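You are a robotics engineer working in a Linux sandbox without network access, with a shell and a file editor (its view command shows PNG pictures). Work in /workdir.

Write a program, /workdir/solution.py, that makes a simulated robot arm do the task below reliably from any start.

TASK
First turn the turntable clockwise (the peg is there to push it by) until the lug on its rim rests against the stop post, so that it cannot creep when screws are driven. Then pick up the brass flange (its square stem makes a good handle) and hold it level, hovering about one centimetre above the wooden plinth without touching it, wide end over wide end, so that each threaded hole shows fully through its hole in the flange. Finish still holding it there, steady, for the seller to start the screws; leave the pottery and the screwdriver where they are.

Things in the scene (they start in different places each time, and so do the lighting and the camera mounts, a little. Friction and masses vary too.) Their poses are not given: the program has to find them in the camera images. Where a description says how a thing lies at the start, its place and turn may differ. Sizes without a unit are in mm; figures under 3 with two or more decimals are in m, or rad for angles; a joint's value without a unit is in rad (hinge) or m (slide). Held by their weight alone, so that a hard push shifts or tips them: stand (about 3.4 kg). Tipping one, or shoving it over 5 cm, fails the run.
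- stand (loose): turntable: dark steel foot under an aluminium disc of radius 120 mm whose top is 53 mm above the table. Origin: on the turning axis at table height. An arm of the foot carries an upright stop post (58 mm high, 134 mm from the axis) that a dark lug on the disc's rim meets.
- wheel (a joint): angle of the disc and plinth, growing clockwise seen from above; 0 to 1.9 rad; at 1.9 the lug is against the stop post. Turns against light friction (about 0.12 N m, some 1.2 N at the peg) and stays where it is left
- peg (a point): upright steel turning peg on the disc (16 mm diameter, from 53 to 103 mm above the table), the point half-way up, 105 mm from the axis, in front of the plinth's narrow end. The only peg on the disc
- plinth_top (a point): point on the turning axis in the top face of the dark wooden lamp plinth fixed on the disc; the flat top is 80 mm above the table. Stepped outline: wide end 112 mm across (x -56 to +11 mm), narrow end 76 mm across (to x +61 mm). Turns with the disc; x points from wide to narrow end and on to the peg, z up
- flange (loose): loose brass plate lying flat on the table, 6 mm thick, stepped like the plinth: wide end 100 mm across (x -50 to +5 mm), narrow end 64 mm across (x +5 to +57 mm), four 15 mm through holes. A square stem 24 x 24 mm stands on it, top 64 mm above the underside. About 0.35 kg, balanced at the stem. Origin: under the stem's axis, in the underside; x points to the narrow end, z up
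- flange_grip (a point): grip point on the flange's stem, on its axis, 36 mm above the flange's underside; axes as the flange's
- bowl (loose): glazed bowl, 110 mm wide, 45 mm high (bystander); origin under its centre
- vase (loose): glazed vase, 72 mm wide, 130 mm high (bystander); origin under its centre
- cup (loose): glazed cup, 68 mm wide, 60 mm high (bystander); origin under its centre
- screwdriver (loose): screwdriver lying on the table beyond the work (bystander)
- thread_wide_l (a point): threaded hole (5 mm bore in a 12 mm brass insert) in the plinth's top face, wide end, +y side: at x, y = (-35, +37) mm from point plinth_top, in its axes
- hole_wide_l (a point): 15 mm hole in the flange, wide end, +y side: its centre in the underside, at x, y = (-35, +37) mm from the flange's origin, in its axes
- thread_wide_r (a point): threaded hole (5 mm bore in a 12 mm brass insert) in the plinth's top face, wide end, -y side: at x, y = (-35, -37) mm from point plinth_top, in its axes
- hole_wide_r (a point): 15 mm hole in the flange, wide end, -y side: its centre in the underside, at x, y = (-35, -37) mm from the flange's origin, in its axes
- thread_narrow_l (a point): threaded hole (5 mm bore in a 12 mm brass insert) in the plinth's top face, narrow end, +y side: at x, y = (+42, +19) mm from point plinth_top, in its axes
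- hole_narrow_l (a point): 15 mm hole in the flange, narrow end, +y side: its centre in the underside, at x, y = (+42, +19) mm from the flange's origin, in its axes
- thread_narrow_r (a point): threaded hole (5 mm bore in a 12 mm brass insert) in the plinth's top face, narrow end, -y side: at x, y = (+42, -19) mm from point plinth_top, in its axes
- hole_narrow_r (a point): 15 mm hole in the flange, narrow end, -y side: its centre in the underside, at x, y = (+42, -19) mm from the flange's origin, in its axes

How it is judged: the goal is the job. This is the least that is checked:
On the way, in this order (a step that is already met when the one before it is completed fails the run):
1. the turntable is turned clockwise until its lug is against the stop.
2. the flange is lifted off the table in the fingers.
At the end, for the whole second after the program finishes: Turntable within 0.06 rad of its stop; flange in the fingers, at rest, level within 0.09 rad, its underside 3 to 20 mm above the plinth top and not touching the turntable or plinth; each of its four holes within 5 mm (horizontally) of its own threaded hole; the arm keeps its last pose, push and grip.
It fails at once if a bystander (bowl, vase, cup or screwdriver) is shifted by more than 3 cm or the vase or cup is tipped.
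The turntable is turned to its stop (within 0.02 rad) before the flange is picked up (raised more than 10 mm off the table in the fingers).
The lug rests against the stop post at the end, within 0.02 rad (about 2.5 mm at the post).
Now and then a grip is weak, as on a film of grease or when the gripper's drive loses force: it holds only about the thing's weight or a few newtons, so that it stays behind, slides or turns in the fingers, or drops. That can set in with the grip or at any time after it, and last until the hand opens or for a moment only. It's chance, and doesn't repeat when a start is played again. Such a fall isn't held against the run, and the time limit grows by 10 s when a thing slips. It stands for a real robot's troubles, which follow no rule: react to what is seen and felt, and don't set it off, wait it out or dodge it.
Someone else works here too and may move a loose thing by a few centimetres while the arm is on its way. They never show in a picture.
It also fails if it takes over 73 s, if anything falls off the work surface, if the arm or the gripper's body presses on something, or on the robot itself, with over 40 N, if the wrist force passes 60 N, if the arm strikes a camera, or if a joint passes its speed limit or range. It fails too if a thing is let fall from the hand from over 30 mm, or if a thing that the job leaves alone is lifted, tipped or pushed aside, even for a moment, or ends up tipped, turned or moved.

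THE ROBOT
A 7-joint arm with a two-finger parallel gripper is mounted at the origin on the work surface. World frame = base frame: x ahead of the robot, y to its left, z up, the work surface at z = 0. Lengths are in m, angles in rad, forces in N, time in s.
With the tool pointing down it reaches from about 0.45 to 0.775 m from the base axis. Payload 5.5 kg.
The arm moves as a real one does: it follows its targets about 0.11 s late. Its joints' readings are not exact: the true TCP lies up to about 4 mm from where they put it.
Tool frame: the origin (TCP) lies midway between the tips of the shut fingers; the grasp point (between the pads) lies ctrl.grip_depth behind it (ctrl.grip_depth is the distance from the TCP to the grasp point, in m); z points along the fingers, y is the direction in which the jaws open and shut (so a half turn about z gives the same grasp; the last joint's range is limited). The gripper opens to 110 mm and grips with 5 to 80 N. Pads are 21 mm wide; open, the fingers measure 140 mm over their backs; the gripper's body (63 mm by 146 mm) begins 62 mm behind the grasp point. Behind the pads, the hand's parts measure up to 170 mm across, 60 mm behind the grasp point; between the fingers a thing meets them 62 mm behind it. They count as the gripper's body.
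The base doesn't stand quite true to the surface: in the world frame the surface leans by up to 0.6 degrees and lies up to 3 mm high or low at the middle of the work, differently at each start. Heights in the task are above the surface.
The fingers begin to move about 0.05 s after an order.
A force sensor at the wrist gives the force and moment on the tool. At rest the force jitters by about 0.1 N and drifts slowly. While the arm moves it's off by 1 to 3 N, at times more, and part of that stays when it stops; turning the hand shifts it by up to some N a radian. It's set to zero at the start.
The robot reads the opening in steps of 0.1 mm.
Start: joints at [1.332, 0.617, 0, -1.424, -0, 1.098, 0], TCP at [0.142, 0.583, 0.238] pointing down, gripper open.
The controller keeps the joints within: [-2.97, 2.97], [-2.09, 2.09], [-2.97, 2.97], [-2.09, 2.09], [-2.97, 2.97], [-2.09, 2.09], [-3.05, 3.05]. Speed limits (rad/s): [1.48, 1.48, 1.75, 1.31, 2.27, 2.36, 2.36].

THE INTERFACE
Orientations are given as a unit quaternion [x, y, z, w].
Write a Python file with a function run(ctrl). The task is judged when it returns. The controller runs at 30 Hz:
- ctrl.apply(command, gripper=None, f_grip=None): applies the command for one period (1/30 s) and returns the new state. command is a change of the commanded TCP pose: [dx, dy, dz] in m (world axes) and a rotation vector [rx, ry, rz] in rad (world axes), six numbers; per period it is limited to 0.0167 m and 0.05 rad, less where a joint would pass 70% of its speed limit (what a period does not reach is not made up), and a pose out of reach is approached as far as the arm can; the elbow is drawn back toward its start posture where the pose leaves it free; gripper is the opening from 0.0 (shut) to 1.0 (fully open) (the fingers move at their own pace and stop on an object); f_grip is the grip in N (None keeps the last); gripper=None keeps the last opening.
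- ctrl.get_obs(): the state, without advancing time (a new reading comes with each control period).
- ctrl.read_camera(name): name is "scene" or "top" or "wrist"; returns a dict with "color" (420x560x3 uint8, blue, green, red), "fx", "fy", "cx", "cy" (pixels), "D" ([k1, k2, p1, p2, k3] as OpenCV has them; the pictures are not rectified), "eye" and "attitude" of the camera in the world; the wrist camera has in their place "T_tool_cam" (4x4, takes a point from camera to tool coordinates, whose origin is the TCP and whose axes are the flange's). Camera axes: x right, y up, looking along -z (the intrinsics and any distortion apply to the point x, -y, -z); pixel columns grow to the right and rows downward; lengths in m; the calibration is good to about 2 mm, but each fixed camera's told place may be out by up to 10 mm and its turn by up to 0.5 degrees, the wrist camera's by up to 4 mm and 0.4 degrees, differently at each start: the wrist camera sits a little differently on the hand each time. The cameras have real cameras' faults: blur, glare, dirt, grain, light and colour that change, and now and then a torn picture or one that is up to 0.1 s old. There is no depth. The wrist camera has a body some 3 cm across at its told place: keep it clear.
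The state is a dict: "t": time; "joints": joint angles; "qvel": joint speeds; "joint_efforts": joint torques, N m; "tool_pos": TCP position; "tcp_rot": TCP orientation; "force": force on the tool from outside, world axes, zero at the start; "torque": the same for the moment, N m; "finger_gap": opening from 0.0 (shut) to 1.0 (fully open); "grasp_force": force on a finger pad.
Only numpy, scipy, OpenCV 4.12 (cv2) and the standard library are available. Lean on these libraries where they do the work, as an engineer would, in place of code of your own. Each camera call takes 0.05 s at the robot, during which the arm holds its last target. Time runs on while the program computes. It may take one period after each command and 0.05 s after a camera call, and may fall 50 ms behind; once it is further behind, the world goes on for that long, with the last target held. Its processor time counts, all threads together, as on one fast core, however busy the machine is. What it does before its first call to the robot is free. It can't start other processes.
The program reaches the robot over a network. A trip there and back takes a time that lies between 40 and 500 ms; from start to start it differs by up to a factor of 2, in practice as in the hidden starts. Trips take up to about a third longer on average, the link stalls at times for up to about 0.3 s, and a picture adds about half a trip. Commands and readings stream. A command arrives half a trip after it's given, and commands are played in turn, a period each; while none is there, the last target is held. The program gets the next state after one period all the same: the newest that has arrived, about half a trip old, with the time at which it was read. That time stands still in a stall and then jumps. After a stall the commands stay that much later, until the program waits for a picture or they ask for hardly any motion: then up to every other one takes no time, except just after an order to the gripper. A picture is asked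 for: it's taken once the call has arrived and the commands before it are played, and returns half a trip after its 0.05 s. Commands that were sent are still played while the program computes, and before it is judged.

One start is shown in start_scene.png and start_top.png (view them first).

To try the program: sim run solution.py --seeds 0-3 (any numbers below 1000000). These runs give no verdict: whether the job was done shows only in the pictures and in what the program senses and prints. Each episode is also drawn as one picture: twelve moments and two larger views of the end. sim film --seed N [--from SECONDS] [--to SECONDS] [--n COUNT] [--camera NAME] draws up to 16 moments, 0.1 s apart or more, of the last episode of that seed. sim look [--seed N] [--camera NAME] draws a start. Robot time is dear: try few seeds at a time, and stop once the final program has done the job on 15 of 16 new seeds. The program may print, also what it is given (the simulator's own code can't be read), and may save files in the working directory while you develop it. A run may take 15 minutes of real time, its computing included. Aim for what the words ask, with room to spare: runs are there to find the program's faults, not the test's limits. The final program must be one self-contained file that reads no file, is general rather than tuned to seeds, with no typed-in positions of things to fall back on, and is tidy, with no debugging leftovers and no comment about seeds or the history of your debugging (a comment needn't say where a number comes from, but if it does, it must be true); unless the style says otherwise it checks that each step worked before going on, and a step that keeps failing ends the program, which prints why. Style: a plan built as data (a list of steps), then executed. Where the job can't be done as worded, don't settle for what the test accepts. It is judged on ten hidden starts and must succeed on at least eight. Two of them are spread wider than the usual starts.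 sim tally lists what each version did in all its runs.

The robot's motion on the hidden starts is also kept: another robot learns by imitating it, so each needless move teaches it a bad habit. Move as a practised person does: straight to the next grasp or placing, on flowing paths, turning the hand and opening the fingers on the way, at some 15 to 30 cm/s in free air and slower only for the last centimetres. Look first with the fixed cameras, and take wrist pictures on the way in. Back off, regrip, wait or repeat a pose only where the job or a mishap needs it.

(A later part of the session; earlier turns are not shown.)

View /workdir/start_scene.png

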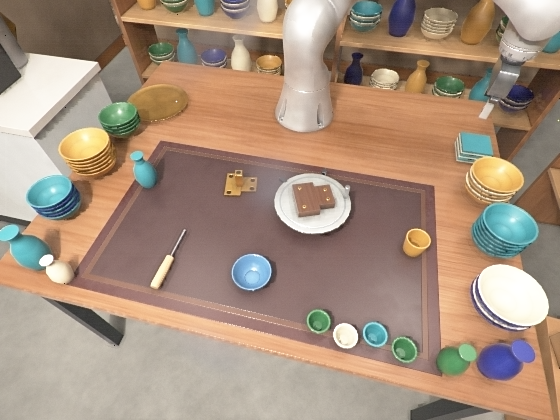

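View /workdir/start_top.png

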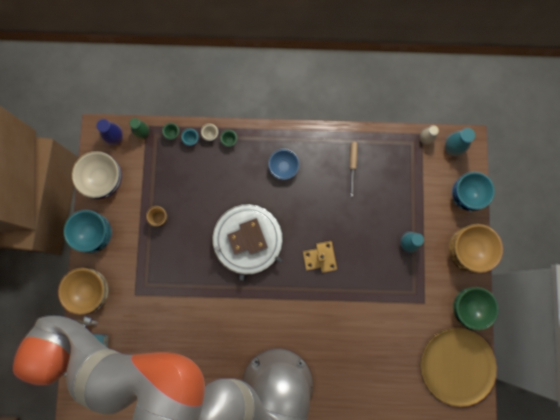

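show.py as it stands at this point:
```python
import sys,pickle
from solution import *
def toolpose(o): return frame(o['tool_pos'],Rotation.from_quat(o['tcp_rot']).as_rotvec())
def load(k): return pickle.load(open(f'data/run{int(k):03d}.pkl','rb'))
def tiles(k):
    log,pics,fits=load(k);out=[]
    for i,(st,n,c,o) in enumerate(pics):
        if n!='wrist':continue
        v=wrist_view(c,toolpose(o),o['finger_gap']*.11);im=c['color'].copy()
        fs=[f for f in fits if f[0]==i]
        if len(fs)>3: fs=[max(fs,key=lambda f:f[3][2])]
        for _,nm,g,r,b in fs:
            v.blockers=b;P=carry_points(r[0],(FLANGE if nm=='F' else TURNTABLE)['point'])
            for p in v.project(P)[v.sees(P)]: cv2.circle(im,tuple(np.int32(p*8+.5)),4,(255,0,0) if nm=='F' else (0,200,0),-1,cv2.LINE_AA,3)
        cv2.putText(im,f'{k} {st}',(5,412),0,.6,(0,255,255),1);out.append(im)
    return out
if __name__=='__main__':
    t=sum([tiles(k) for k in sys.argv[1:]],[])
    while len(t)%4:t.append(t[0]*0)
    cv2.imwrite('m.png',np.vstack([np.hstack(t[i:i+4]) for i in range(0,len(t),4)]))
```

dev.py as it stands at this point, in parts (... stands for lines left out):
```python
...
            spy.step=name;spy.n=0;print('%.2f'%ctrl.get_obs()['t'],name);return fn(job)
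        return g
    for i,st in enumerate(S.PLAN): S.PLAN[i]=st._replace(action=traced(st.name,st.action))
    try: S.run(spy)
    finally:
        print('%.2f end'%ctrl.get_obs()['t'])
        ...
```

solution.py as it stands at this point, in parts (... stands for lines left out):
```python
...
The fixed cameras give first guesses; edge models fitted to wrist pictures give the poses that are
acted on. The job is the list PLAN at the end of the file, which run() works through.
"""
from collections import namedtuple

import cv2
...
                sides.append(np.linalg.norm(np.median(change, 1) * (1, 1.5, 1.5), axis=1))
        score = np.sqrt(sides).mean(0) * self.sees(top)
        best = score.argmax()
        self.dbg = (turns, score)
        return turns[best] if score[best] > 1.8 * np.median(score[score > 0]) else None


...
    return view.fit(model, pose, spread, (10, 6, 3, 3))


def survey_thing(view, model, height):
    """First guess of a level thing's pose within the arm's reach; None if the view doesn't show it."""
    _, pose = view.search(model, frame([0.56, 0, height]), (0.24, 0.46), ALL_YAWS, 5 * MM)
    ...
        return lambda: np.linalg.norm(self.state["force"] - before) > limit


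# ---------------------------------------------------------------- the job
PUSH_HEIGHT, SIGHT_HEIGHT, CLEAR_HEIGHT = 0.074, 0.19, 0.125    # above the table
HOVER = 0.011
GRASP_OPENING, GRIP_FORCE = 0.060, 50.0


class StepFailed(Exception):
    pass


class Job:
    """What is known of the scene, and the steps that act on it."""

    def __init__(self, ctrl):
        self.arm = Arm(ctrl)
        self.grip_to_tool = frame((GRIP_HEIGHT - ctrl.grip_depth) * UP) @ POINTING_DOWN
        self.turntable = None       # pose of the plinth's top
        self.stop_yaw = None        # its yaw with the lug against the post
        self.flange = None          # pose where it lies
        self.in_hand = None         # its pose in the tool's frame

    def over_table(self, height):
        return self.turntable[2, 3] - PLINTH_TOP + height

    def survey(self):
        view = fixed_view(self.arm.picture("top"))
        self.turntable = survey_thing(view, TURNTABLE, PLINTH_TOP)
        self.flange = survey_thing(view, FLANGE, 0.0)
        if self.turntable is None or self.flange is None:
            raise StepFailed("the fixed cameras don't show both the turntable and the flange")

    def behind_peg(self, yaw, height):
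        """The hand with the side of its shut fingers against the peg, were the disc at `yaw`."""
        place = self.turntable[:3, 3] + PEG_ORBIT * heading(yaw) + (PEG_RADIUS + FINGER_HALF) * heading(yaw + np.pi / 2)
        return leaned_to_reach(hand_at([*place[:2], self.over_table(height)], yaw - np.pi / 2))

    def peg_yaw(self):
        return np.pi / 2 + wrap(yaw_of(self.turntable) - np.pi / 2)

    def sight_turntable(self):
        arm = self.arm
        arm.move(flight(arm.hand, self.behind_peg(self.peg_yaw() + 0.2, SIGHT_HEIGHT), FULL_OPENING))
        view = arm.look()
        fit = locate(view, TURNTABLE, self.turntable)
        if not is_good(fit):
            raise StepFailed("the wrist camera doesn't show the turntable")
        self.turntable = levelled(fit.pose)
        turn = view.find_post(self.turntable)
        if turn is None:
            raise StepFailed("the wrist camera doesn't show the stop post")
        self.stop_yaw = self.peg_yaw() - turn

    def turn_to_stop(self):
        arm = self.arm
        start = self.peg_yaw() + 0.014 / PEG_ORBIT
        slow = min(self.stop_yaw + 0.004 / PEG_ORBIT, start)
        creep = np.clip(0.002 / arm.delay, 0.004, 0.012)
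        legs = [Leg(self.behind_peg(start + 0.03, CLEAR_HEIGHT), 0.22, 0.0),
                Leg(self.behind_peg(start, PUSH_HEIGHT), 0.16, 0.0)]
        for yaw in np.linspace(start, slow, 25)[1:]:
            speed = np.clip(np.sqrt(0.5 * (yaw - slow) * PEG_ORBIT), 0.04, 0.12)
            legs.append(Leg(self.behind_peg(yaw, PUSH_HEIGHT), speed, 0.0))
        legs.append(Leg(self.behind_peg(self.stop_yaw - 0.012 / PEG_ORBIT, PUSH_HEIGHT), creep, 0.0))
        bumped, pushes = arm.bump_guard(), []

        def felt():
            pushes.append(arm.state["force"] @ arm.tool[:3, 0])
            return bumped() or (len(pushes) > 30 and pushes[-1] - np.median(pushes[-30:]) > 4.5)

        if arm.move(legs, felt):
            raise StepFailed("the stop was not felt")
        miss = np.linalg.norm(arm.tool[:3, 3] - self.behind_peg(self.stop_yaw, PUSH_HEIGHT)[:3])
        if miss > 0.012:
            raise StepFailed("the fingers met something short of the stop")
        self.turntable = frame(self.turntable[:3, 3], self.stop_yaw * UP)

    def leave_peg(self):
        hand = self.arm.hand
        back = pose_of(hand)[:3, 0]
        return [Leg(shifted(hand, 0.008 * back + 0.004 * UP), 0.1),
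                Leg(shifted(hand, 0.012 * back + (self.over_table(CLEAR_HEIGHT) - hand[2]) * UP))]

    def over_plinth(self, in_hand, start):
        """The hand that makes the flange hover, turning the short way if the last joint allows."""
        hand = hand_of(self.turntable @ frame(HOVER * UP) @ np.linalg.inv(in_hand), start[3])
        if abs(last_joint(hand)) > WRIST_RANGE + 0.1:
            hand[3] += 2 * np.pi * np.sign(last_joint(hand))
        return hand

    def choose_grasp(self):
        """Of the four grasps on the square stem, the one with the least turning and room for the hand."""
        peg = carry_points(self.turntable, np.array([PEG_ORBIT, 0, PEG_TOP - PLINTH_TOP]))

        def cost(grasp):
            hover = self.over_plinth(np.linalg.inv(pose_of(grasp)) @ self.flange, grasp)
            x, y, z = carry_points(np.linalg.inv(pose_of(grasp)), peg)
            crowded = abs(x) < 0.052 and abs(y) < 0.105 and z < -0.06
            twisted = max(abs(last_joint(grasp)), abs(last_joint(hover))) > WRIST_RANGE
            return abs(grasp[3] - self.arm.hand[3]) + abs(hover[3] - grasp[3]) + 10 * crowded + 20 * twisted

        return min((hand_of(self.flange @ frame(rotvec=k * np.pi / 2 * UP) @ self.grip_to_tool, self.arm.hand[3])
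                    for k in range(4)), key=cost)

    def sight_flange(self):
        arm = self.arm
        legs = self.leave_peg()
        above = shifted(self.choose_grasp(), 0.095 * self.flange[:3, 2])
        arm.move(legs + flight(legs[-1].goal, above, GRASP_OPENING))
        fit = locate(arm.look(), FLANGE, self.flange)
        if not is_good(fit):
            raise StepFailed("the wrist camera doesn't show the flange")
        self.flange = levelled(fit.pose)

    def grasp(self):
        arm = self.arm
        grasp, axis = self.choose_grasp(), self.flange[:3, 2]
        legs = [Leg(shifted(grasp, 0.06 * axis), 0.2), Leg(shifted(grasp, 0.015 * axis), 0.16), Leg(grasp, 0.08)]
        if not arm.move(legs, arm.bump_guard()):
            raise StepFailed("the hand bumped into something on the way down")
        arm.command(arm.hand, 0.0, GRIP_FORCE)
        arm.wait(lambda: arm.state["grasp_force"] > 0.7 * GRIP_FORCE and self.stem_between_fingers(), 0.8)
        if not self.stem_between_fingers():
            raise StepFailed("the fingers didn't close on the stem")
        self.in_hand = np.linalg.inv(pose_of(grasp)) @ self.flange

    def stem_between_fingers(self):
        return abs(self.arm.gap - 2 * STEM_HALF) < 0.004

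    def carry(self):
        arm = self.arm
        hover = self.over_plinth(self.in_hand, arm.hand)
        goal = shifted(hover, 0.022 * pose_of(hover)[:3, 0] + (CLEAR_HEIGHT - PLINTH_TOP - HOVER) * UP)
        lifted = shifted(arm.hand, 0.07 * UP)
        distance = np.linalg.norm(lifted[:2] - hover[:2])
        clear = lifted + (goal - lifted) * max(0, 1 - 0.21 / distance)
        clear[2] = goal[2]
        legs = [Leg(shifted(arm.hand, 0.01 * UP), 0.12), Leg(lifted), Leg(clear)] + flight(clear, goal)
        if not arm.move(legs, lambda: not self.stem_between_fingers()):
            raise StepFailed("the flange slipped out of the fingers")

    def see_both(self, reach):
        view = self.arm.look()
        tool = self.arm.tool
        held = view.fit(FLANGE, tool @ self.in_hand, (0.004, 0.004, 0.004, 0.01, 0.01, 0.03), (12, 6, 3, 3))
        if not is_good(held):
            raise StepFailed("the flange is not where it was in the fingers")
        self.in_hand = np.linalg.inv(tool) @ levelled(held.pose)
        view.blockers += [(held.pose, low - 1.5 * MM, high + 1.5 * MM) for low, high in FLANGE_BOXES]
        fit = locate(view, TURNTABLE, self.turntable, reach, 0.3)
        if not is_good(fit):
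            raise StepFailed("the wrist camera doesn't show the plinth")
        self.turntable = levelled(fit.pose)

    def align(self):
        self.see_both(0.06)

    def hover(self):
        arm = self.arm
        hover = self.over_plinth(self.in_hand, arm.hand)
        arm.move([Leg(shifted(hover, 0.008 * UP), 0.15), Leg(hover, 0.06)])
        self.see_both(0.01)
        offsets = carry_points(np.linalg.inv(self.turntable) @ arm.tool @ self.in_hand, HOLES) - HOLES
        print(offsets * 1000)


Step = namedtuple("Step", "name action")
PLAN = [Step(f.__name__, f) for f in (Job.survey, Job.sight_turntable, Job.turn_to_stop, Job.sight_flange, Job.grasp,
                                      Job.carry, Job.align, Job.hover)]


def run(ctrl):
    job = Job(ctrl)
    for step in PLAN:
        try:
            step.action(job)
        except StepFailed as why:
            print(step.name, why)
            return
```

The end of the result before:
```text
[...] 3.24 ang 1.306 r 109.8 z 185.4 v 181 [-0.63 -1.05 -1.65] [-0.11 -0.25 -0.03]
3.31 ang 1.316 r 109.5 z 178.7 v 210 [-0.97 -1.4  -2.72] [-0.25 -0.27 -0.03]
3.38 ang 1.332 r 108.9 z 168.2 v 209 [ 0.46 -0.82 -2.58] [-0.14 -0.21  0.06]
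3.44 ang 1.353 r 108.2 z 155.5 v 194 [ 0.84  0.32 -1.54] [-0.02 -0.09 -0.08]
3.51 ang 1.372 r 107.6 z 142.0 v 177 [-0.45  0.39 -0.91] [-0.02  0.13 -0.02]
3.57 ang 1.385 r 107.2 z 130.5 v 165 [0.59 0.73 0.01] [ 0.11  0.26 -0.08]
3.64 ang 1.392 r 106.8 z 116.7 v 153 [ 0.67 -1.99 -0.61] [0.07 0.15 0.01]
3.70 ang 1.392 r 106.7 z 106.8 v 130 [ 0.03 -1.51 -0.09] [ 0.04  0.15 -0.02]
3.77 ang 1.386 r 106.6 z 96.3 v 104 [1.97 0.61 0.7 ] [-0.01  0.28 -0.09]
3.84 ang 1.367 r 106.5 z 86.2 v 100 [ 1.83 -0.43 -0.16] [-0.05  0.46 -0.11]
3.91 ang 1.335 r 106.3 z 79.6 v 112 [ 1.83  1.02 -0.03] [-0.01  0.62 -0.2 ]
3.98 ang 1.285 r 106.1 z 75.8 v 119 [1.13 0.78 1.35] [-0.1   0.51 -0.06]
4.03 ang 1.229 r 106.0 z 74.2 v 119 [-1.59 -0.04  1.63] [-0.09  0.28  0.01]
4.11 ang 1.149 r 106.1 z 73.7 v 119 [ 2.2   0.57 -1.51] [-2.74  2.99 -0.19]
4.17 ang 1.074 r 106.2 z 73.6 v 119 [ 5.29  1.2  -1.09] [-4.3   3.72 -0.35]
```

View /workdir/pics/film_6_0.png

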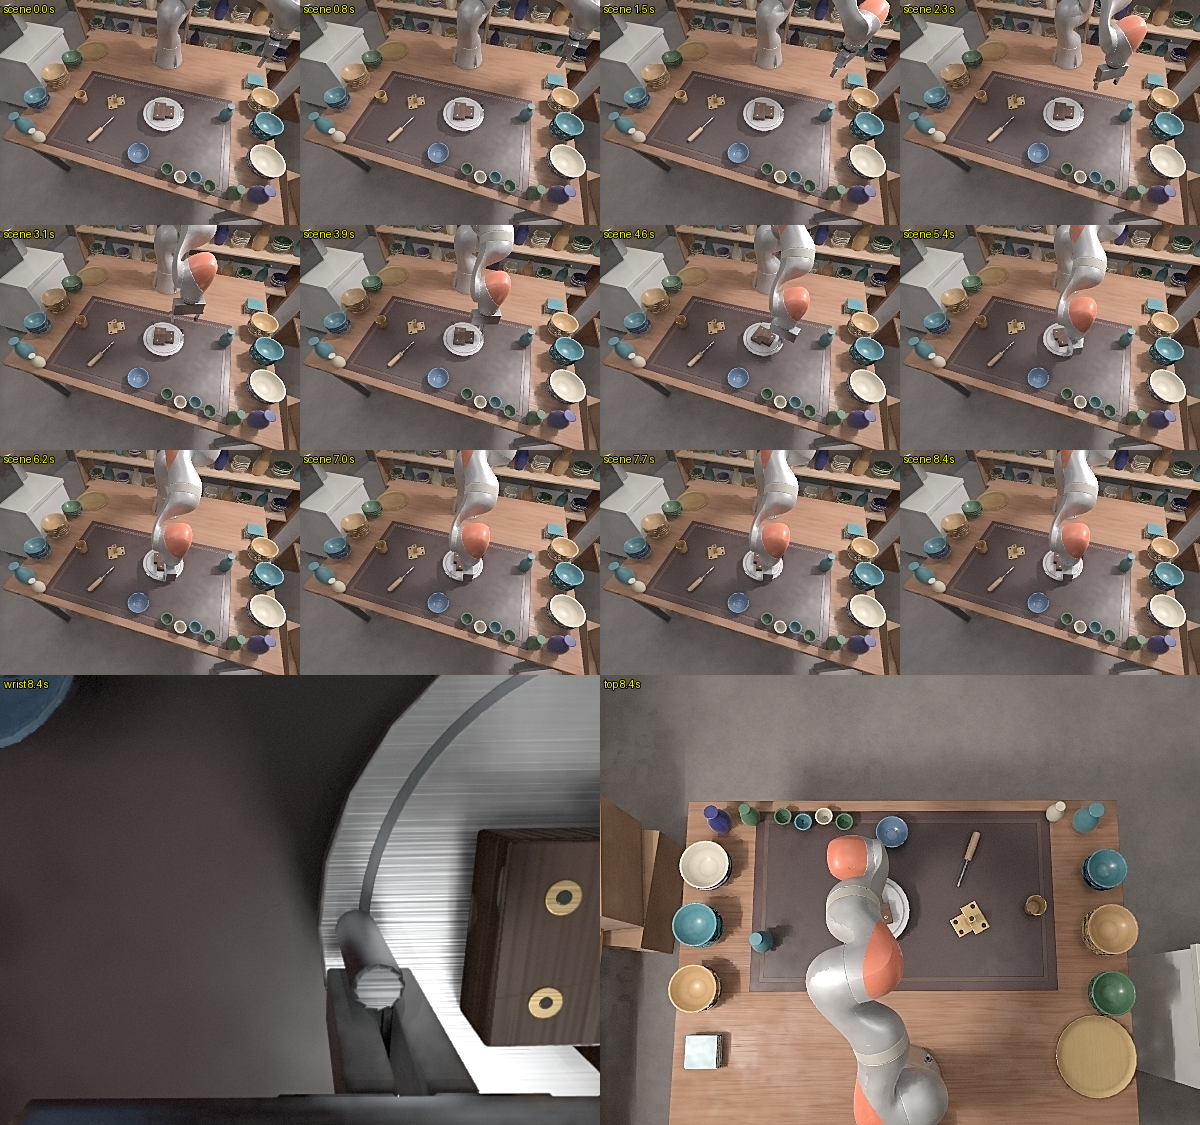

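```bash
cd /workdir; python3 - <<'E'
s=open('solution.py').read()
s=s.replace("        self.dbg = (turns, score)\n","")
s=s[:s.index("# ---------------------------------------------------------------- the job")]
s=s.replace('''def survey_thing(''','''def locate_anyhow(view, model, guesses, reach, yaws):
    """The best fit of a model that may be tilted, tried from each of several guesses."""
    matches = sorted((view.search(model, guess, reach, yaws, 4 * MM) for guess in guesses), key=lambda m: -m[0])
    fits = [view.fit(model, pose, LOOSE, (14, 10, 8, 5, 3, 3)) for _, pose in matches[:8]]
    return max(fits, key=lambda fit: fit.found * fit.quality)


def survey_thing(''')
s+='''# ---------------------------------------------------------------- the job
PUSH_HEIGHT, CLEAR_HEIGHT, SIGHT_HEIGHT, OVERVIEW_HEIGHT = 0.074, 0.125, 0.19, 0.25   # above the table
HOVER = 0.011
GRASP_OPENING, GRIP_FORCE, SOFT_GRIP = 0.060, 25.0, 12.0
# Wrist moments (N m) that tell the stop from the disc's friction: in all, and as a sudden rise.
STOP_LOAD, STOP_RISE = 0.33, 0.13


class Mishap(Exception):
    """A step's check failed. The subclass picks the remedy, see REMEDIES."""


class NothingSeen(Mishap):
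    pass


class NotAtStop(Mishap):
    pass


class FlangeLost(Mishap):
    pass


class GripSlipped(Mishap):
    pass


class PlinthLost(Mishap):
    pass


class OffTarget(Mishap):
    pass


class TurnedBack(Mishap):
    pass


class Job:
    """What is known of the scene, and the steps that act on it."""

    def __init__(self, ctrl):
        self.arm = Arm(ctrl)
        self.grip_to_tool = frame((GRIP_HEIGHT - ctrl.grip_depth) * UP) @ POINTING_DOWN
        self.table_z = 0.0
        self.turntable = None       # pose of the plinth's top
        self.stop_yaw = None        # its yaw with the lug against the post
        self.disturbed = False      # the flange has come down on the turntable since it was turned
        self.flange = None          # the flange's pose where it last lay
        self.free_spot = None       # ... and where it last lay on the table
        self.in_hand = None         # its pose in the tool's frame

    # ---- shared
    def observe(self, measure, mishap):
        """What `measure` makes of a wrist picture. One spoilt picture is simply taken again."""
        for _ in range(2):
            result = measure(self.arm.look())
            if result is not None:
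                return result
        raise mishap

    def risen(self, height):
        """The hand straight above where it is, at least `height` above the table."""
        hand = self.arm.hand
        return shifted(hand, max(0, self.table_z + height - hand[2]) * UP)

    def from_axis(self, position):
        return np.linalg.norm(position[:2] - self.turntable[:2, 3])

    def find_with_fixed_cameras(self, things):
        """Poses of (model, height) pairs; the scene camera stands in for what the top one misses."""
        poses = [None] * len(things)
        for name in ("top", "scene"):
            view = fixed_view(self.arm.picture(name))
            poses = [survey_thing(view, *thing) if pose is None else pose for thing, pose in zip(things, poses)]
            if all(pose is not None for pose in poses):
                return poses
        return None

    def survey(self):
        poses = self.find_with_fixed_cameras([(TURNTABLE, PLINTH_TOP), (FLANGE, 0.0)])
        if poses is None:
            raise NothingSeen("the fixed cameras don't show both the turntable and the flange")
        self.turntable, self.flange = poses

    # ---- turning the turntable
    def peg_yaw(self):
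        """The plinth's yaw, unwrapped so that the hand can follow the peg from there."""
        middle = np.arctan2(*self.turntable[1::-1, 3]) + np.pi / 2 + 0.3
        return middle + wrap(yaw_of(self.turntable) - middle)

    def behind_peg(self, yaw, height, inward=0.0):
        """The hand with the side of its shut fingers against the peg, were the plinth at `yaw`."""
        place = (self.turntable[:3, 3] + (PEG_ORBIT - inward) * heading(yaw)
                 + (PEG_RADIUS + FINGER_HALF) * heading(yaw + np.pi / 2))
        return leaned_to_reach(hand_at([*place[:2], self.table_z + height], yaw - np.pi / 2))

    def measure_turntable(self, reach, turn):
        def measure(view):
            fit = locate(view, TURNTABLE, self.turntable, reach, turn)
            if not is_good(fit):
                return None
            self.turntable = levelled(fit.pose)
            self.table_z = fit.pose[2, 3] - PLINTH_TOP
            return view.find_post(self.turntable)

        to_go = self.observe(measure, NotAtStop("the wrist camera doesn't show the turntable and its post"))
        self.stop_yaw = self.peg_yaw() - to_go

    def sight_turntable(self):
        arm, surveyed = self.arm, self.turntable[:2, 3]
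        arm.move(flight(arm.hand, self.behind_peg(self.peg_yaw() + 0.2, SIGHT_HEIGHT, inward=0.02), FULL_OPENING))
        self.measure_turntable(0.07, 0.5)
        camera_error = self.turntable[:2, 3] - surveyed
        if np.linalg.norm(camera_error) < 0.025:        # more than that, and it has been moved
            self.flange[:2, 3] += camera_error

    def review_turntable(self):
        arm = self.arm
        away = self.step_off()
        overview = self.behind_peg(self.peg_yaw() + 0.5, OVERVIEW_HEIGHT, inward=0.08)
        arm.move(away + flight(away[-1].goal, overview, FULL_OPENING))
        self.measure_turntable(0.10, np.pi)

    def turn_to_stop(self):
        arm = self.arm
        first_touch = self.peg_yaw()
        start = first_touch + 0.014 / PEG_ORBIT
        slow = self.stop_yaw + 0.003 / PEG_ORBIT
        creep = np.clip(0.002 / arm.delay, 0.004, 0.012)
        legs = [Leg(self.behind_peg(start + 0.03, CLEAR_HEIGHT), 0.22, 0.0),
                Leg(self.behind_peg(start, PUSH_HEIGHT), 0.16, 0.0)]
        for yaw in np.linspace(start, slow, 25)[1:]:
            speed = np.clip(np.sqrt(0.5 * (yaw - slow) * PEG_ORBIT), 0.03, 0.12)     # no coasting
            legs.append(Leg(self.behind_peg(yaw, PUSH_HEIGHT), speed, 0.0))
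        legs.append(Leg(self.behind_peg(self.stop_yaw - 0.012 / PEG_ORBIT, PUSH_HEIGHT), creep, 0.0))

        def pushed_to(position):
            along = position - self.turntable[:3, 3]
            yaw = np.arctan2(along[1], along[0]) - np.arctan2(PEG_RADIUS + FINGER_HALF, PEG_ORBIT)
            return self.stop_yaw + wrap(yaw - self.stop_yaw)

        # The moment about the jaws' axis shows the push far more cleanly than the force does.
        bumped, at_rest, loads = arm.bump_guard(), arm.state["torque"] @ arm.tool[:3, 1], [0.0] * 18
        listening = max(first_touch - 0.035 / PEG_ORBIT, self.stop_yaw + 0.008 / PEG_ORBIT)

        def stop_felt():
            loads.append(arm.state["torque"] @ arm.tool[:3, 1] - at_rest)
            return (pushed_to(arm.tool[:3, 3]) < listening
                    and min(loads[-2:]) > max(STOP_LOAD, np.percentile(loads[-18:-3], 75) + STOP_RISE))

        if arm.move(legs, lambda: stop_felt() or bumped()):
            raise NotAtStop("the stop was not felt")
        felt_at = pushed_to(arm.tool[:3, 3])
        if bumped() or abs(felt_at - self.stop_yaw) > 0.009 / PEG_ORBIT:
            raise NotAtStop("the fingers met something that was not the stop")
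        self.stop_yaw += pushed_to(arm.hand[:3]) - felt_at      # the foot gives way by the overrun
        self.turntable = frame(self.turntable[:3, 3], self.stop_yaw * UP)
        self.disturbed = False

    def step_off(self):
        """Legs that take the fingers clear of the peg and plinth, or of the stem."""
        arm = self.arm
        clear = self.risen(CLEAR_HEIGHT)
        if arm.gap > STEM_HALF:
            return [Leg(clear)]
        back = arm.tool[:3, 0]
        return [Leg(shifted(arm.hand, 0.008 * back + 0.004 * UP), 0.1), Leg(shifted(clear, 0.012 * back))]

    # ---- picking up the flange
    def hand_for(self, flange, in_hand, near):
        """The hand that brings the held flange to a pose, the short way round if the last joint allows."""
        hand = hand_of(flange @ np.linalg.inv(in_hand), near[3])
        if abs(last_joint(hand)) > WRIST_RANGE + 0.1:
            hand[3] += 2 * np.pi * np.sign(last_joint(hand))
        return hand

    def choose_grasp(self):
        """Of the four grasps on the square stem, the one with least turning that keeps off the peg."""
        peg = carry_points(self.turntable, np.array([PEG_ORBIT, 0, PEG_TOP - PLINTH_TOP]))
        now = self.arm.hand

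        def cost(grasp):
            to_tool = np.linalg.inv(pose_of(grasp))
            hover = self.hand_for(self.turntable, to_tool @ self.flange, grasp)
            x, y, z = carry_points(to_tool, peg)
            crowded = abs(x) < 0.052 and abs(y) < 0.105 and z < -0.06
            twisted = max(abs(last_joint(grasp)), abs(last_joint(hover))) > WRIST_RANGE
            return abs(grasp[3] - now[3]) + abs(hover[3] - grasp[3]) + 10 * crowded + 20 * twisted

        return min((hand_of(self.flange @ frame(rotvec=k * np.pi / 2 * UP) @ self.grip_to_tool, now[3])
                    for k in range(4)), key=cost)

    def measure_lying_flange(self, view):
        fit = locate(view, FLANGE, self.flange)
        return levelled(fit.pose) if is_good(fit) else None

    def sight_flange(self):
        arm = self.arm
        self.flange[2, 3] = self.table_z
        away = self.step_off()
        arm.move(away + flight(away[-1].goal, shifted(self.choose_grasp(), 0.095 * UP), GRASP_OPENING))
        self.flange = self.observe(self.measure_lying_flange, FlangeLost("the wrist camera doesn't show the flange"))

    def stem_between_fingers(self):
        return abs(self.arm.gap - 2 * STEM_HALF) < 0.004

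    def grip_is_firm(self):
        return self.stem_between_fingers() and self.arm.state["grasp_force"] > 0.5 * GRIP_FORCE

    def grasp(self):
        arm = self.arm
        if self.from_axis(self.flange[:3, 3]) < DISC_RADIUS + 0.05:
            self.disturbed = True
        if self.flange[2, 3] < self.table_z + 0.015 and tilt_of(self.flange) < 0.05:
            self.free_spot = self.flange
        grasp, axis = self.choose_grasp(), self.flange[:3, 2]
        legs = [Leg(shifted(grasp, 0.015 * axis), 0.16), Leg(grasp, 0.08)]
        offset = arm.hand[:3] - grasp[:3]
        if offset @ axis > 0.06:
            legs[:0] = [Leg(shifted(grasp, 0.06 * axis), 0.2)]
        elif np.linalg.norm(np.cross(offset, axis)) > 0.012 or np.abs(grasp - arm.hand)[3:].max() > 0.3:
            legs[:0] = [Leg(self.risen(self.flange[2, 3] - self.table_z + 0.085)), Leg(shifted(grasp, 0.06 * axis), 0.2)]
        elif offset @ axis < 0.02:
            del legs[0]
        if not arm.move(legs, arm.bump_guard()):
            raise FlangeLost("the hand bumped into something on its way down")
        arm.command(arm.hand, 0.0, GRIP_FORCE)
        if not arm.wait(self.grip_is_firm, 0.6):
            raise FlangeLost("the fingers didn't take hold of the stem")
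        self.in_hand = np.linalg.inv(pose_of(grasp)) @ self.flange

    # ---- holding it over the plinth
    def carry_legs(self, goal):
        """Up, then over to the goal, high enough to pass the peg by the time the turntable is reached."""
        hand = self.arm.hand
        rise = np.clip(goal[2] - hand[2], 0.01, 0.07) + 0.07 * np.sin(np.linalg.norm(goal[4:] - hand[4:]))
        lifted = shifted(hand, rise * UP)
        clear = lifted + (goal - lifted) * max(0, 1 - 0.21 / self.from_axis(hand))
        clear[2] = max(goal[2], lifted[2])
        return [Leg(shifted(hand, 0.008 * UP), 0.12), Leg(lifted), Leg(clear)] + flight(clear, goal)

    def carry_to_view(self, offset, height):
        """Carry the flange to where the camera sees past it to the plinth."""
        arm = self.arm
        over = self.hand_for(self.turntable @ frame((height - PLINTH_TOP) * UP), self.in_hand, arm.hand)
        arm.move(self.carry_legs(shifted(over, offset * pose_of(over)[:3, 0])), lambda: not self.grip_is_firm())
        self.check_grip()

    def carry(self):
        self.carry_to_view(0.022, CLEAR_HEIGHT)

    def check_grip(self):
        if not self.stem_between_fingers():
            self.flange = self.arm.tool @ self.in_hand
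            raise FlangeLost("the flange slipped out of the fingers")
        if not self.grip_is_firm():
            raise GripSlipped("the grip has lost its force")

    def measure_held_flange(self, view):
        """The flange's pose in the hand, wherever it has slid or swung to between the pads."""
        tool = self.arm.tool
        fit = view.fit(FLANGE, tool @ self.in_hand, (0.004, 0.004, 0.004, 0.005, 0.005, 0.03), (12, 6, 3, 3))
        if fit.quality < 0.7:
            guesses = [tool @ frame(slide * UP, (0, swing, 0)) @ self.in_hand
                       for slide in (-0.01, 0, 0.01, 0.02, 0.03) for swing in (-0.4, -0.2, 0, 0.2, 0.4)]
            fit = max(fit, locate_anyhow(view, FLANGE, guesses, 0.016, [0]), key=lambda f: f.found * f.quality)
        if not is_good(fit):
            return None
        return np.linalg.inv(tool) @ (fit.pose if tilt_of(fit.pose) > 0.03 else levelled(fit.pose))

    def measure_both(self, reach, slide_limit):
        """Measure flange and plinth in the same picture, so that the camera's mounting cancels out."""
        def measure(view):
            self.check_grip()
            held = self.measure_held_flange(view)
            if held is None:
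                return None
            before, self.in_hand = self.in_hand, held
            if abs(held[2, 3] - before[2, 3]) > slide_limit or tilt_of(np.linalg.inv(before) @ held) > 0.06:
                raise GripSlipped("the flange has slid in the fingers")
            view.blockers += [(self.arm.tool @ held, low - 1.5 * MM, high + 1.5 * MM) for low, high in FLANGE_BOXES]
            fit = locate(view, TURNTABLE, self.turntable, reach, 0.3)
            return levelled(fit.pose) if is_good(fit) else None

        self.turntable = self.observe(measure, PlinthLost("the wrist camera doesn't show both flange and plinth"))
        if self.disturbed and wrap(yaw_of(self.turntable) - self.stop_yaw) > 0.02:
            raise TurnedBack("the turntable has been knocked off its stop")

    def sight_plinth(self):
        self.measure_both(0.06, 0.006)

    def review_plinth(self):
        self.carry_to_view(0.05, SIGHT_HEIGHT)
        self.measure_both(0.10, 0.006)

    def hover(self):
        arm = self.arm
        hover = self.hand_for(self.turntable @ frame(HOVER * UP), self.in_hand, arm.hand)
        legs = [Leg(hover, 0.06)]
        if arm.hand[2] > hover[2] + 0.015:
            far = np.linalg.norm(arm.hand[:2] - hover[:2]) > 0.035      # then stay above the peg
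            legs.insert(0, Leg(shifted(hover, (0.03 if far else 0.008) * UP), 0.15))
        if not arm.move(legs, arm.bump_guard(8.0)):
            arm.move([Leg(shifted(arm.hand, 0.015 * UP))])
        self.measure_both(0.04, 0.002)
        offsets = carry_points(np.linalg.inv(self.turntable) @ arm.tool @ self.in_hand, HOLES) - HOLES
        aside, above = np.linalg.norm(offsets[:, :2], axis=1).max(), offsets[:, 2].mean()
        report = f"holes within {aside / MM:.1f} mm of their threads, {above / MM:.1f} mm above the plinth"
        if aside > 0.002 or abs(above - HOVER) > 0.004:
            raise OffTarget(report)
        print("Holding the flange:", report)

    # ---- after a slip
    def set_down(self, spot):
        arm = self.arm
        landed = self.hand_for(spot @ frame(0.001 * UP), self.in_hand, arm.hand)
        legs = [Leg(shifted(landed, 0.012 * UP), 0.2)] if arm.hand[2] > landed[2] + 0.012 else []
        if np.linalg.norm(landed[:2] - arm.hand[:2]) > 0.04:
            over = landed.copy()
            over[2] = max(arm.hand[2], self.table_z + CLEAR_HEIGHT - self.in_hand[2, 3] * -1)
            legs[:0] = [Leg(np.append(arm.hand[:2], [over[2], *arm.hand[3:]]))] + flight(over * 0 + np.append(arm.hand[:2], [over[2], *arm.hand[3:]]), over)
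        if legs:
            bumped = arm.bump_guard(8.0)
            arm.move(legs, lambda: bumped() or not self.stem_between_fingers())
        if self.stem_between_fingers():
            arm.command(arm.hand, grip=SOFT_GRIP)       # on touching down, the stem slides rather than jams
            arm.move([Leg(landed, 0.05)], arm.bump_guard(8.0))
        self.flange = arm.tool @ self.in_hand
        if not self.stem_between_fingers():
            raise FlangeLost("the flange slipped out of the fingers")
        self.flange = spot
        arm.command(arm.hand, GRASP_OPENING)
        arm.wait(lambda: arm.gap > GRASP_OPENING - 0.005, 0.5)

    def set_down_nearby(self):
        """Put the flange on the plinth or back on the table, whichever is nearer, for a fresh grip."""
        def measure(view):
            if not self.stem_between_fingers():
                self.check_grip()
            return self.measure_held_flange(view)

        self.in_hand = self.observe(measure, GripSlipped("the wrist camera doesn't show the flange in the fingers"))
        self.set_down(min(self.turntable, self.free_spot, key=lambda p: np.linalg.norm(p[:2, 3] - self.arm.hand[:2])))
        self.flange = self.observe(self.measure_lying_flange, FlangeLost("the flange is not where it was put"))

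    def set_down_on_table(self):
        self.set_down(self.free_spot)

    def measure_fallen_flange(self, view):
        """The flange near its last place: on the table, on the turntable, or leaning on its edges."""
        near = self.from_axis(self.flange[:3, 3]) < 0.26
        floors = [0.0, PLINTH_TOP, DISC_TOP] if near else [0.0]
        x, y = self.flange[:2, 3]
        yaw = yaw_of(self.flange)
        level = [frame([x, y, self.table_z + z], yaw * UP) for z in floors]
        fit = max((locate(view, FLANGE, guess, 0.09, np.pi) for guess in level), key=lambda f: f.found * f.quality)
        if fit.quality > 0.8 and is_good(fit) and not near:
            return levelled(fit.pose)
        fit = view.fit(FLANGE, fit.pose, LOOSE)
        if fit.quality < 0.8:
            leaning = [frame([x, y, self.table_z + z + 0.05 * np.sin(tilt)], tilt * heading(toward)) @ frame(rotvec=yaw * UP)
                       for z in floors for tilt in (0.3, 0.6) for toward in np.arange(8) * np.pi / 4]
            fit = max(fit, locate_anyhow(view, FLANGE, leaning, 0.09, np.linspace(-0.9, 0.9, 13)),
                      key=lambda f: f.found * f.quality)
        if fit.quality < 0.65 or not is_good(fit):
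            return None
        return fit.pose if tilt_of(fit.pose) > 0.05 else levelled(fit.pose)

    def find_flange(self):
        """Look for the flange below the hand, then from higher up where the fixed cameras see it."""
        arm = self.arm
        near = self.from_axis(arm.hand) < 0.22
        arm.move([Leg(self.risen(SIGHT_HEIGHT + 0.02 if near else CLEAR_HEIGHT), FAST, FULL_OPENING)])
        found = self.measure_fallen_flange(arm.look())
        if found is None:
            self.flange = (self.find_with_fixed_cameras([(FLANGE, 0.0)]) or [self.flange])[0]
            risen = self.risen(SIGHT_HEIGHT)
            overview = leaned_to_reach(hand_at([*self.flange[:2, 3], self.table_z + OVERVIEW_HEIGHT], arm.hand[3]))
            arm.move([Leg(risen)] + flight(risen, overview))
            found = self.observe(self.measure_fallen_flange, FlangeLost("no camera shows the flange lying stem up"))
        self.flange = found
        arm.command(arm.hand, GRASP_OPENING)


# ---------------------------------------------------------------- the plan
Step = namedtuple("Step", "name action")
Remedy = namedtuple("Remedy", "steps resume")       # extra steps, then the plan from `resume` on

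PLAN = [
    Step("survey", Job.survey),
    Step("sight the turntable", Job.sight_turntable),
    Step("turn to the stop", Job.turn_to_stop),
    Step("sight the flange", Job.sight_flange),
    Step("grasp", Job.grasp),
    Step("carry", Job.carry),
    Step("sight the plinth", Job.sight_plinth),
    Step("hover", Job.hover),
]
REVIEW_TURNTABLE = Step("look the turntable over", Job.review_turntable)
REMEDIES = {
    NothingSeen: Remedy([], "survey"),
    NotAtStop: Remedy([REVIEW_TURNTABLE], "turn to the stop"),
    FlangeLost: Remedy([Step("find the flange", Job.find_flange)], "grasp"),
    GripSlipped: Remedy([Step("set the flange down", Job.set_down_nearby)], "grasp"),
    PlinthLost: Remedy([Step("look the plinth over", Job.review_plinth)], "hover"),
    OffTarget: Remedy([], "hover"),
    TurnedBack: Remedy([Step("put the flange back", Job.set_down_on_table), REVIEW_TURNTABLE], "turn to the stop"),
}
TRIES = 4


def run(ctrl):
    job, steps, failures = Job(ctrl), list(PLAN), Counter()
    while steps:
        step = steps.pop(0)
        try:
            step.action(job)
        except Mishap as mishap:
            failures[step.name] += 1
            if failures[step.name] == TRIES:
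                print(f"Giving up: '{step.name}' failed {TRIES} times: {mishap}")
                return
            print(f"'{step.name}' failed: {mishap}")
            remedy = REMEDIES[type(mishap)]
            steps = remedy.steps + PLAN[[planned.name for planned in PLAN].index(remedy.resume):]
'''
s=s.replace("from collections import namedtuple","from collections import Counter, namedtuple")
s=s.replace('''            over = landed.copy()
            over[2] = max(arm.hand[2], self.table_z + CLEAR_HEIGHT - self.in_hand[2, 3] * -1)
            legs[:0] = [Leg(np.append(arm.hand[:2], [over[2], *arm.hand[3:]]))] + flight(over * 0 + np.append(arm.hand[:2], [over[2], *arm.hand[3:]]), over)
''','''            risen = self.risen(CLEAR_HEIGHT + self.in_hand[2, 3])
            legs = ([Leg(risen)] + flight(risen, shifted(landed, (risen[2] - landed[2]) * UP))
                    + [Leg(shifted(landed, 0.012 * UP), 0.2)])
''')
open('solution.py','w').write(s)
d=open('dev.py').read()
d=d.replace("    try: S.run","    for r in S.REMEDIES.values(): r.steps[:]=[st._replace(action=traced(st.name,st.action)) for st in r.steps]\n    try: S.run")
open('dev.py','w').write(d)
E
sim run dev.py --seeds 0-3; python3 show.py 3 4 5 6
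```

View /workdir/m.png

```text
seed 0: ran (21.23 s, 1.2 s of it while the program computed)
  peaks (forces smoothed over 0.04 s; joint_speed as a share of its limit): {'wrist_N': 7.33, 'joint_speed': 0.52}
  printed:
    0.00 survey
         fit T [556.3 105.6  80. ] yaw 1.728 tilt 0.000 q 0.93 n 283
         fit F [ 525.9 -219.     0. ] yaw 2.074 tilt 0.000 q 1.00 n 232
    0.53 sight the turntable
         fit T [550.  103.5  83.8] yaw 1.723 tilt 0.003 q 0.75 n 126
         post 1.408
    3.23 turn to the stop
    6.07 sight the flange
         fit F [ 523.5 -221.9    7.2] yaw 2.079 tilt 0.002 q 0.93 n 168
    8.87 grasp
    10.17 carry
    12.73 sight the plinth
         fit F [541.9 125.2 124.9] yaw 0.295 tilt 0.003 q 0.65 n 55
         fit F [541.9 125.  124.9] yaw 0.291 tilt 0.021 q 0.65 n 56
         fit F [541.7 125.3 126.8] yaw 0.294 tilt 0.072 q 0.48 n 51
    13.19 hover
         fit F [550.5 106.2  95.4] yaw 0.299 tilt 0.004 q 0.80 n 69
         fit T [550.8 107.5  84.6] yaw 0.433 tilt 0.000 q 0.65 n 40
    'hover' failed: holes within 7.4 mm of their threads, 10.8 mm above the plinth
    14.21 hover
         fit F [550.5 107.3  95.9] yaw 0.435 tilt 0.002 q 0.60 n 52
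         fit F [550.5 107.4  95.9] yaw 0.430 tilt 0.014 q 0.75 n 65
         fit F [550.5 107.4  95.9] yaw 0.430 tilt 0.013 q 0.75 n 65
    'hover' failed: holes within 7.5 mm of their threads, 11.7 mm above the plinth
    15.15 hover
         fit F [550.  107.3  95. ] yaw 0.298 tilt 0.003 q 0.70 n 61
         fit T [550.9 107.4  84.6] yaw 0.420 tilt 0.000 q 0.57 n 34
         fit F [550.  107.2  95. ] yaw 0.298 tilt 0.003 q 0.69 n 60
         fit F [549.9 107.1  94.9] yaw 0.295 tilt 0.018 q 0.78 n 68
         fit F [549.9 107.1  94.9] yaw 0.295 tilt 0.018 q 0.78 n 68
    'hover' failed: the wrist camera doesn't show both flange and plinth
    16.36 look the plinth over
         fit F [534.4 154.4 194.9] yaw 0.302 tilt 0.003 q 0.69 n 61
         fit F [534.3 154.8 195.4] yaw 0.297 tilt 0.019 q 0.78 n 68
         fit F [534.4 154.  195.5] yaw 0.301 tilt 0.036 q 0.73 n 65
    17.86 hover
         fit F [550.9 106.3  92.9] yaw 0.293 tilt 0.003 q 0.70 n 61
         fit T [551.  107.5  84.6] yaw 0.420 tilt 0.001 q 0.52 n 32
         fit F [550.8 106.3  92.8] yaw 0.292 tilt 0.004 q 0.70 n 61
         fit T [551.  107.4  84.7] yaw 0.422 tilt 0.000 q 0.53 n 33
    Giving up: 'hover' failed 4 times: the wrist camera doesn't show both flange and plinth
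    19.87 end
    saved run 4
seed 1: ran (14.04 s, 0.52 s of it while the program computed)
  peaks (forces smoothed over 0.04 s; joint_speed as a share of its limit): {'wrist_N': 6.42, 'joint_speed': 0.52}
  printed:
    0.00 survey
         fit T [532.8 -50.6  80. ] yaw 2.132 tilt 0.000 q 1.00 n 303
         fit F [436.1 240.8  -0. ] yaw 1.937 tilt 0.000 q 1.00 n 231
    0.52 sight the turntable
         fit T [541.3 -68.5  81.3] yaw 2.129 tilt 0.001 q 0.91 n 117
         post 1.076
    3.75 turn to the stop
    6.48 sight the flange
         fit F [448.5 225.4   5.5] yaw 1.930 tilt 0.001 q 0.87 n 156
    8.26 grasp
    9.56 carry
    11.36 sight the plinth
         fit F [554.2 -51.2 124.3] yaw 1.040 tilt 0.007 q 0.84 n 64
         fit T [547.5 -69.6  80.7] yaw 1.044 tilt 0.004 q 0.75 n 106
    11.63 hover
         fit F [547.7 -69.7  92.5] yaw 1.042 tilt 0.007 q 0.78 n 60
         fit T [548.1 -68.3  80.7] yaw 1.041 tilt 0.001 q 0.95 n 75
    Holding the flange: holes within 1.5 mm of their threads, 11.8 mm above the plinth
    12.67 end
    saved run 3
seed 2: ran (23.37 s, 0.73 s of it while the program computed)
  peaks (forces smoothed over 0.04 s; joint_speed as a share of its limit): {'wrist_N': 8.87, 'joint_speed': 0.37}; upsets: ['flange was moved 19 mm at 6.4 s']
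  printed:
    0.00 survey
         fit T [508.3 158.3  80. ] yaw 1.249 tilt 0.000 q 0.90 n 273
         fit F [595.2 -56.9  -0. ] yaw 0.299 tilt 0.000 q 1.00 n 232
    0.49 sight the turntable
         fit T [492.5 155.4  79.5] yaw 1.241 tilt 0.004 q 0.87 n 126
         post 0.88
    3.02 turn to the stop
    5.35 sight the flange
         fit F [599.9 -65.4   1.9] yaw 0.289 tilt 0.003 q 0.90 n 180
    7.28 grasp
    8.57 carry
    10.34 sight the plinth
         fit F [484.3 176.1 123.7] yaw 0.342 tilt 0.002 q 0.77 n 68
         fit T [494.7 158.   79.2] yaw 0.350 tilt 0.003 q 0.79 n 95
    10.74 hover
         fit F [494.7 158.   90.5] yaw 0.350 tilt 0.001 q 0.85 n 75
         fit T [494.9 159.4  79.7] yaw 0.494 tilt 0.001 q 0.50 n 31
         fit F [494.7 158.   90.5] yaw 0.349 tilt 0.001 q 0.85 n 75
         fit T [494.9 159.4  79.7] yaw 0.498 tilt 0.001 q 0.52 n 32
    'hover' failed: the wrist camera doesn't show both flange and plinth
    12.03 look the plinth over
         fit F [477.7 204.7 189.6] yaw 0.349 tilt 0.001 q 0.75 n 66
         fit T [494.3 157.7  80.4] yaw 0.348 tilt 0.001 q 0.89 n 139
    13.34 hover
         fit F [494.  157.9  90.9] yaw 0.349 tilt 0.001 q 0.86 n 76
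         fit T [494.8 159.5  79.6] yaw 0.494 tilt 0.001 q 0.57 n 34
         fit F [494.  157.8  91. ] yaw 0.348 tilt 0.001 q 0.86 n 76
         fit T [494.8 159.4  79.7] yaw 0.496 tilt 0.001 q 0.54 n 34
    'hover' failed: the wrist camera doesn't show both flange and plinth
    15.30 look the plinth over
         fit F [477.3 204.5 190.6] yaw 0.348 tilt 0.001 q 0.75 n 66
         fit T [494.3 157.7  80.6] yaw 0.348 tilt 0.001 q 0.88 n 139
    16.61 hover
         fit F [494.  157.9  91.1] yaw 0.348 tilt 0.001 q 0.86 n 76
         fit T [494.8 159.4  79.6] yaw 0.493 tilt 0.001 q 0.54 n 34
         fit F [494.  157.9  91.1] yaw 0.348 tilt 0.001 q 0.86 n 76
         fit T [494.9 159.4  79.7] yaw 0.500 tilt 0.001 q 0.52 n 32
    'hover' failed: the wrist camera doesn't show both flange and plinth
    18.61 look the plinth over
         fit F [477.3 204.5 190.8] yaw 0.347 tilt 0.002 q 0.76 n 67
         fit T [494.2 157.9  80. ] yaw 0.346 tilt 0.001 q 0.90 n 160
    19.99 hover
         fit F [493.9 158.   90.6] yaw 0.346 tilt 0.001 q 0.88 n 77
         fit T [494.8 159.4  79.7] yaw 0.493 tilt 0.001 q 0.52 n 31
         fit F [493.9 158.   90.6] yaw 0.346 tilt 0.001 q 0.88 n 77
         fit T [494.8 159.4  79.6] yaw 0.492 tilt 0.001 q 0.53 n 32
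    Giving up: 'hover' failed 4 times: the wrist camera doesn't show both flange and plinth
    22.01 end
    saved run 5
seed 3: ran (24.86 s, 1.0 s of it while the program computed)
  peaks (forces smoothed over 0.04 s; joint_speed as a share of its limit): {'wrist_N': 7.52, 'joint_speed': 0.52}; upsets: ['flange was moved 25 mm at 2.6 s']
  printed:
    0.00 survey
         fit T [ 581.1 -204.4   80. ] yaw 1.981 tilt 0.000 q 0.79 n 239
         fit F [613.5  68.9  -0. ] yaw 0.144 tilt 0.000 q 1.00 n 232
    0.53 sight the turntable
         fit T [ 582.7 -195.1   77.4] yaw 1.974 tilt 0.004 q 0.92 n 179
         post 1.22
    4.23 turn to the stop
    6.80 sight the flange
         fit F [602.8 101.4   3. ] yaw 0.136 tilt 0.002 q 0.91 n 124
    8.50 grasp
    9.81 carry
    11.57 sight the plinth
         fit F [ 568.3 -178.6  120.6] yaw 0.733 tilt 0.002 q 0.78 n 69
         fit T [ 583.4 -194.9   79.2] yaw 0.744 tilt 0.008 q 0.77 n 94
    11.89 hover
         fit F [ 583.3 -194.6   90.5] yaw 0.747 tilt 0.002 q 0.87 n 77
         fit T [ 584.2 -194.2   78.7] yaw 0.710 tilt 0.002 q 0.70 n 32
         fit F [ 583.3 -194.6   90.5] yaw 0.746 tilt 0.002 q 0.81 n 72
         fit T [ 584.5 -194.1   79. ] yaw 0.583 tilt 0.001 q 0.47 n 29
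    'hover' failed: the wrist camera doesn't show both flange and plinth
    13.21 look the plinth over
         fit F [ 549.6 -158.   189.8] yaw 0.744 tilt 0.001 q 0.66 n 59
         fit F [ 549.5 -158.3  189.8] yaw 0.737 tilt 0.027 q 0.79 n 70
         fit F [ 549.5 -158.3  189.8] yaw 0.737 tilt 0.027 q 0.79 n 70
    14.62 hover
         fit F [ 583.3 -194.7   90.1] yaw 0.751 tilt 0.003 q 0.85 n 76
         fit T [ 590.7 -195.2   80.2] yaw 0.785 tilt 0.000 q 0.12 n 9
         fit F [ 583.3 -194.7   90. ] yaw 0.751 tilt 0.003 q 0.87 n 77
         fit T [ 584.3 -194.1   79. ] yaw 0.557 tilt 0.002 q 0.45 n 31
    'hover' failed: the wrist camera doesn't show both flange and plinth
    16.65 look the plinth over
         fit F [ 549.6 -158.2  190.4] yaw 0.745 tilt 0.001 q 0.71 n 63
         fit T [ 583.3 -195.    79.9] yaw 0.744 tilt 0.001 q 0.87 n 135
    17.98 hover
         fit F [ 583.1 -194.9   90.1] yaw 0.743 tilt 0.002 q 0.85 n 76
         fit T [ 584.6 -194.3   79.1] yaw 0.835 tilt 0.001 q 0.48 n 30
         fit F [ 583.1 -194.9   90.1] yaw 0.743 tilt 0.002 q 0.84 n 75
         fit T [ 584.5 -194.2   79.1] yaw 0.842 tilt 0.001 q 0.49 n 31
    'hover' failed: the wrist camera doesn't show both flange and plinth
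    20.01 look the plinth over
         fit F [ 549.5 -158.2  190.8] yaw 0.746 tilt 0.001 q 0.70 n 62
         fit F [ 549.3 -158.5  190.5] yaw 0.737 tilt 0.027 q 0.80 n 71
         fit F [ 549.3 -158.5  190.5] yaw 0.738 tilt 0.027 q 0.80 n 71
    21.46 hover
         fit F [ 583.3 -194.7   90. ] yaw 0.751 tilt 0.003 q 0.82 n 73
         fit T [ 590.8 -195.2   80.2] yaw 0.785 tilt 0.000 q 0.10 n 7
         fit F [ 583.3 -194.7   90. ] yaw 0.751 tilt 0.003 q 0.85 n 76
         fit T [ 589.1 -195.    80. ] yaw 0.745 tilt 0.000 q 0.13 n 9
    Giving up: 'hover' failed 4 times: the wrist camera doesn't show both flange and plinth
    23.48 end
    saved run 6
seed 0 drawn, picture: /workdir/pics/film_10_0.png
seed 1 drawn, picture: /workdir/pics/film_10_1.png
seed 2 drawn, picture: /workdir/pics/film_10_2.png
seed 3 drawn, picture: /workdir/pics/film_10_3.png
4 run
```

```text
read_image /workdir/m.png failed: ret.returncode=1, ret.stderr=b'convert: the picture is 2240x4620 pixels; each side may be at most 4096\n'
```

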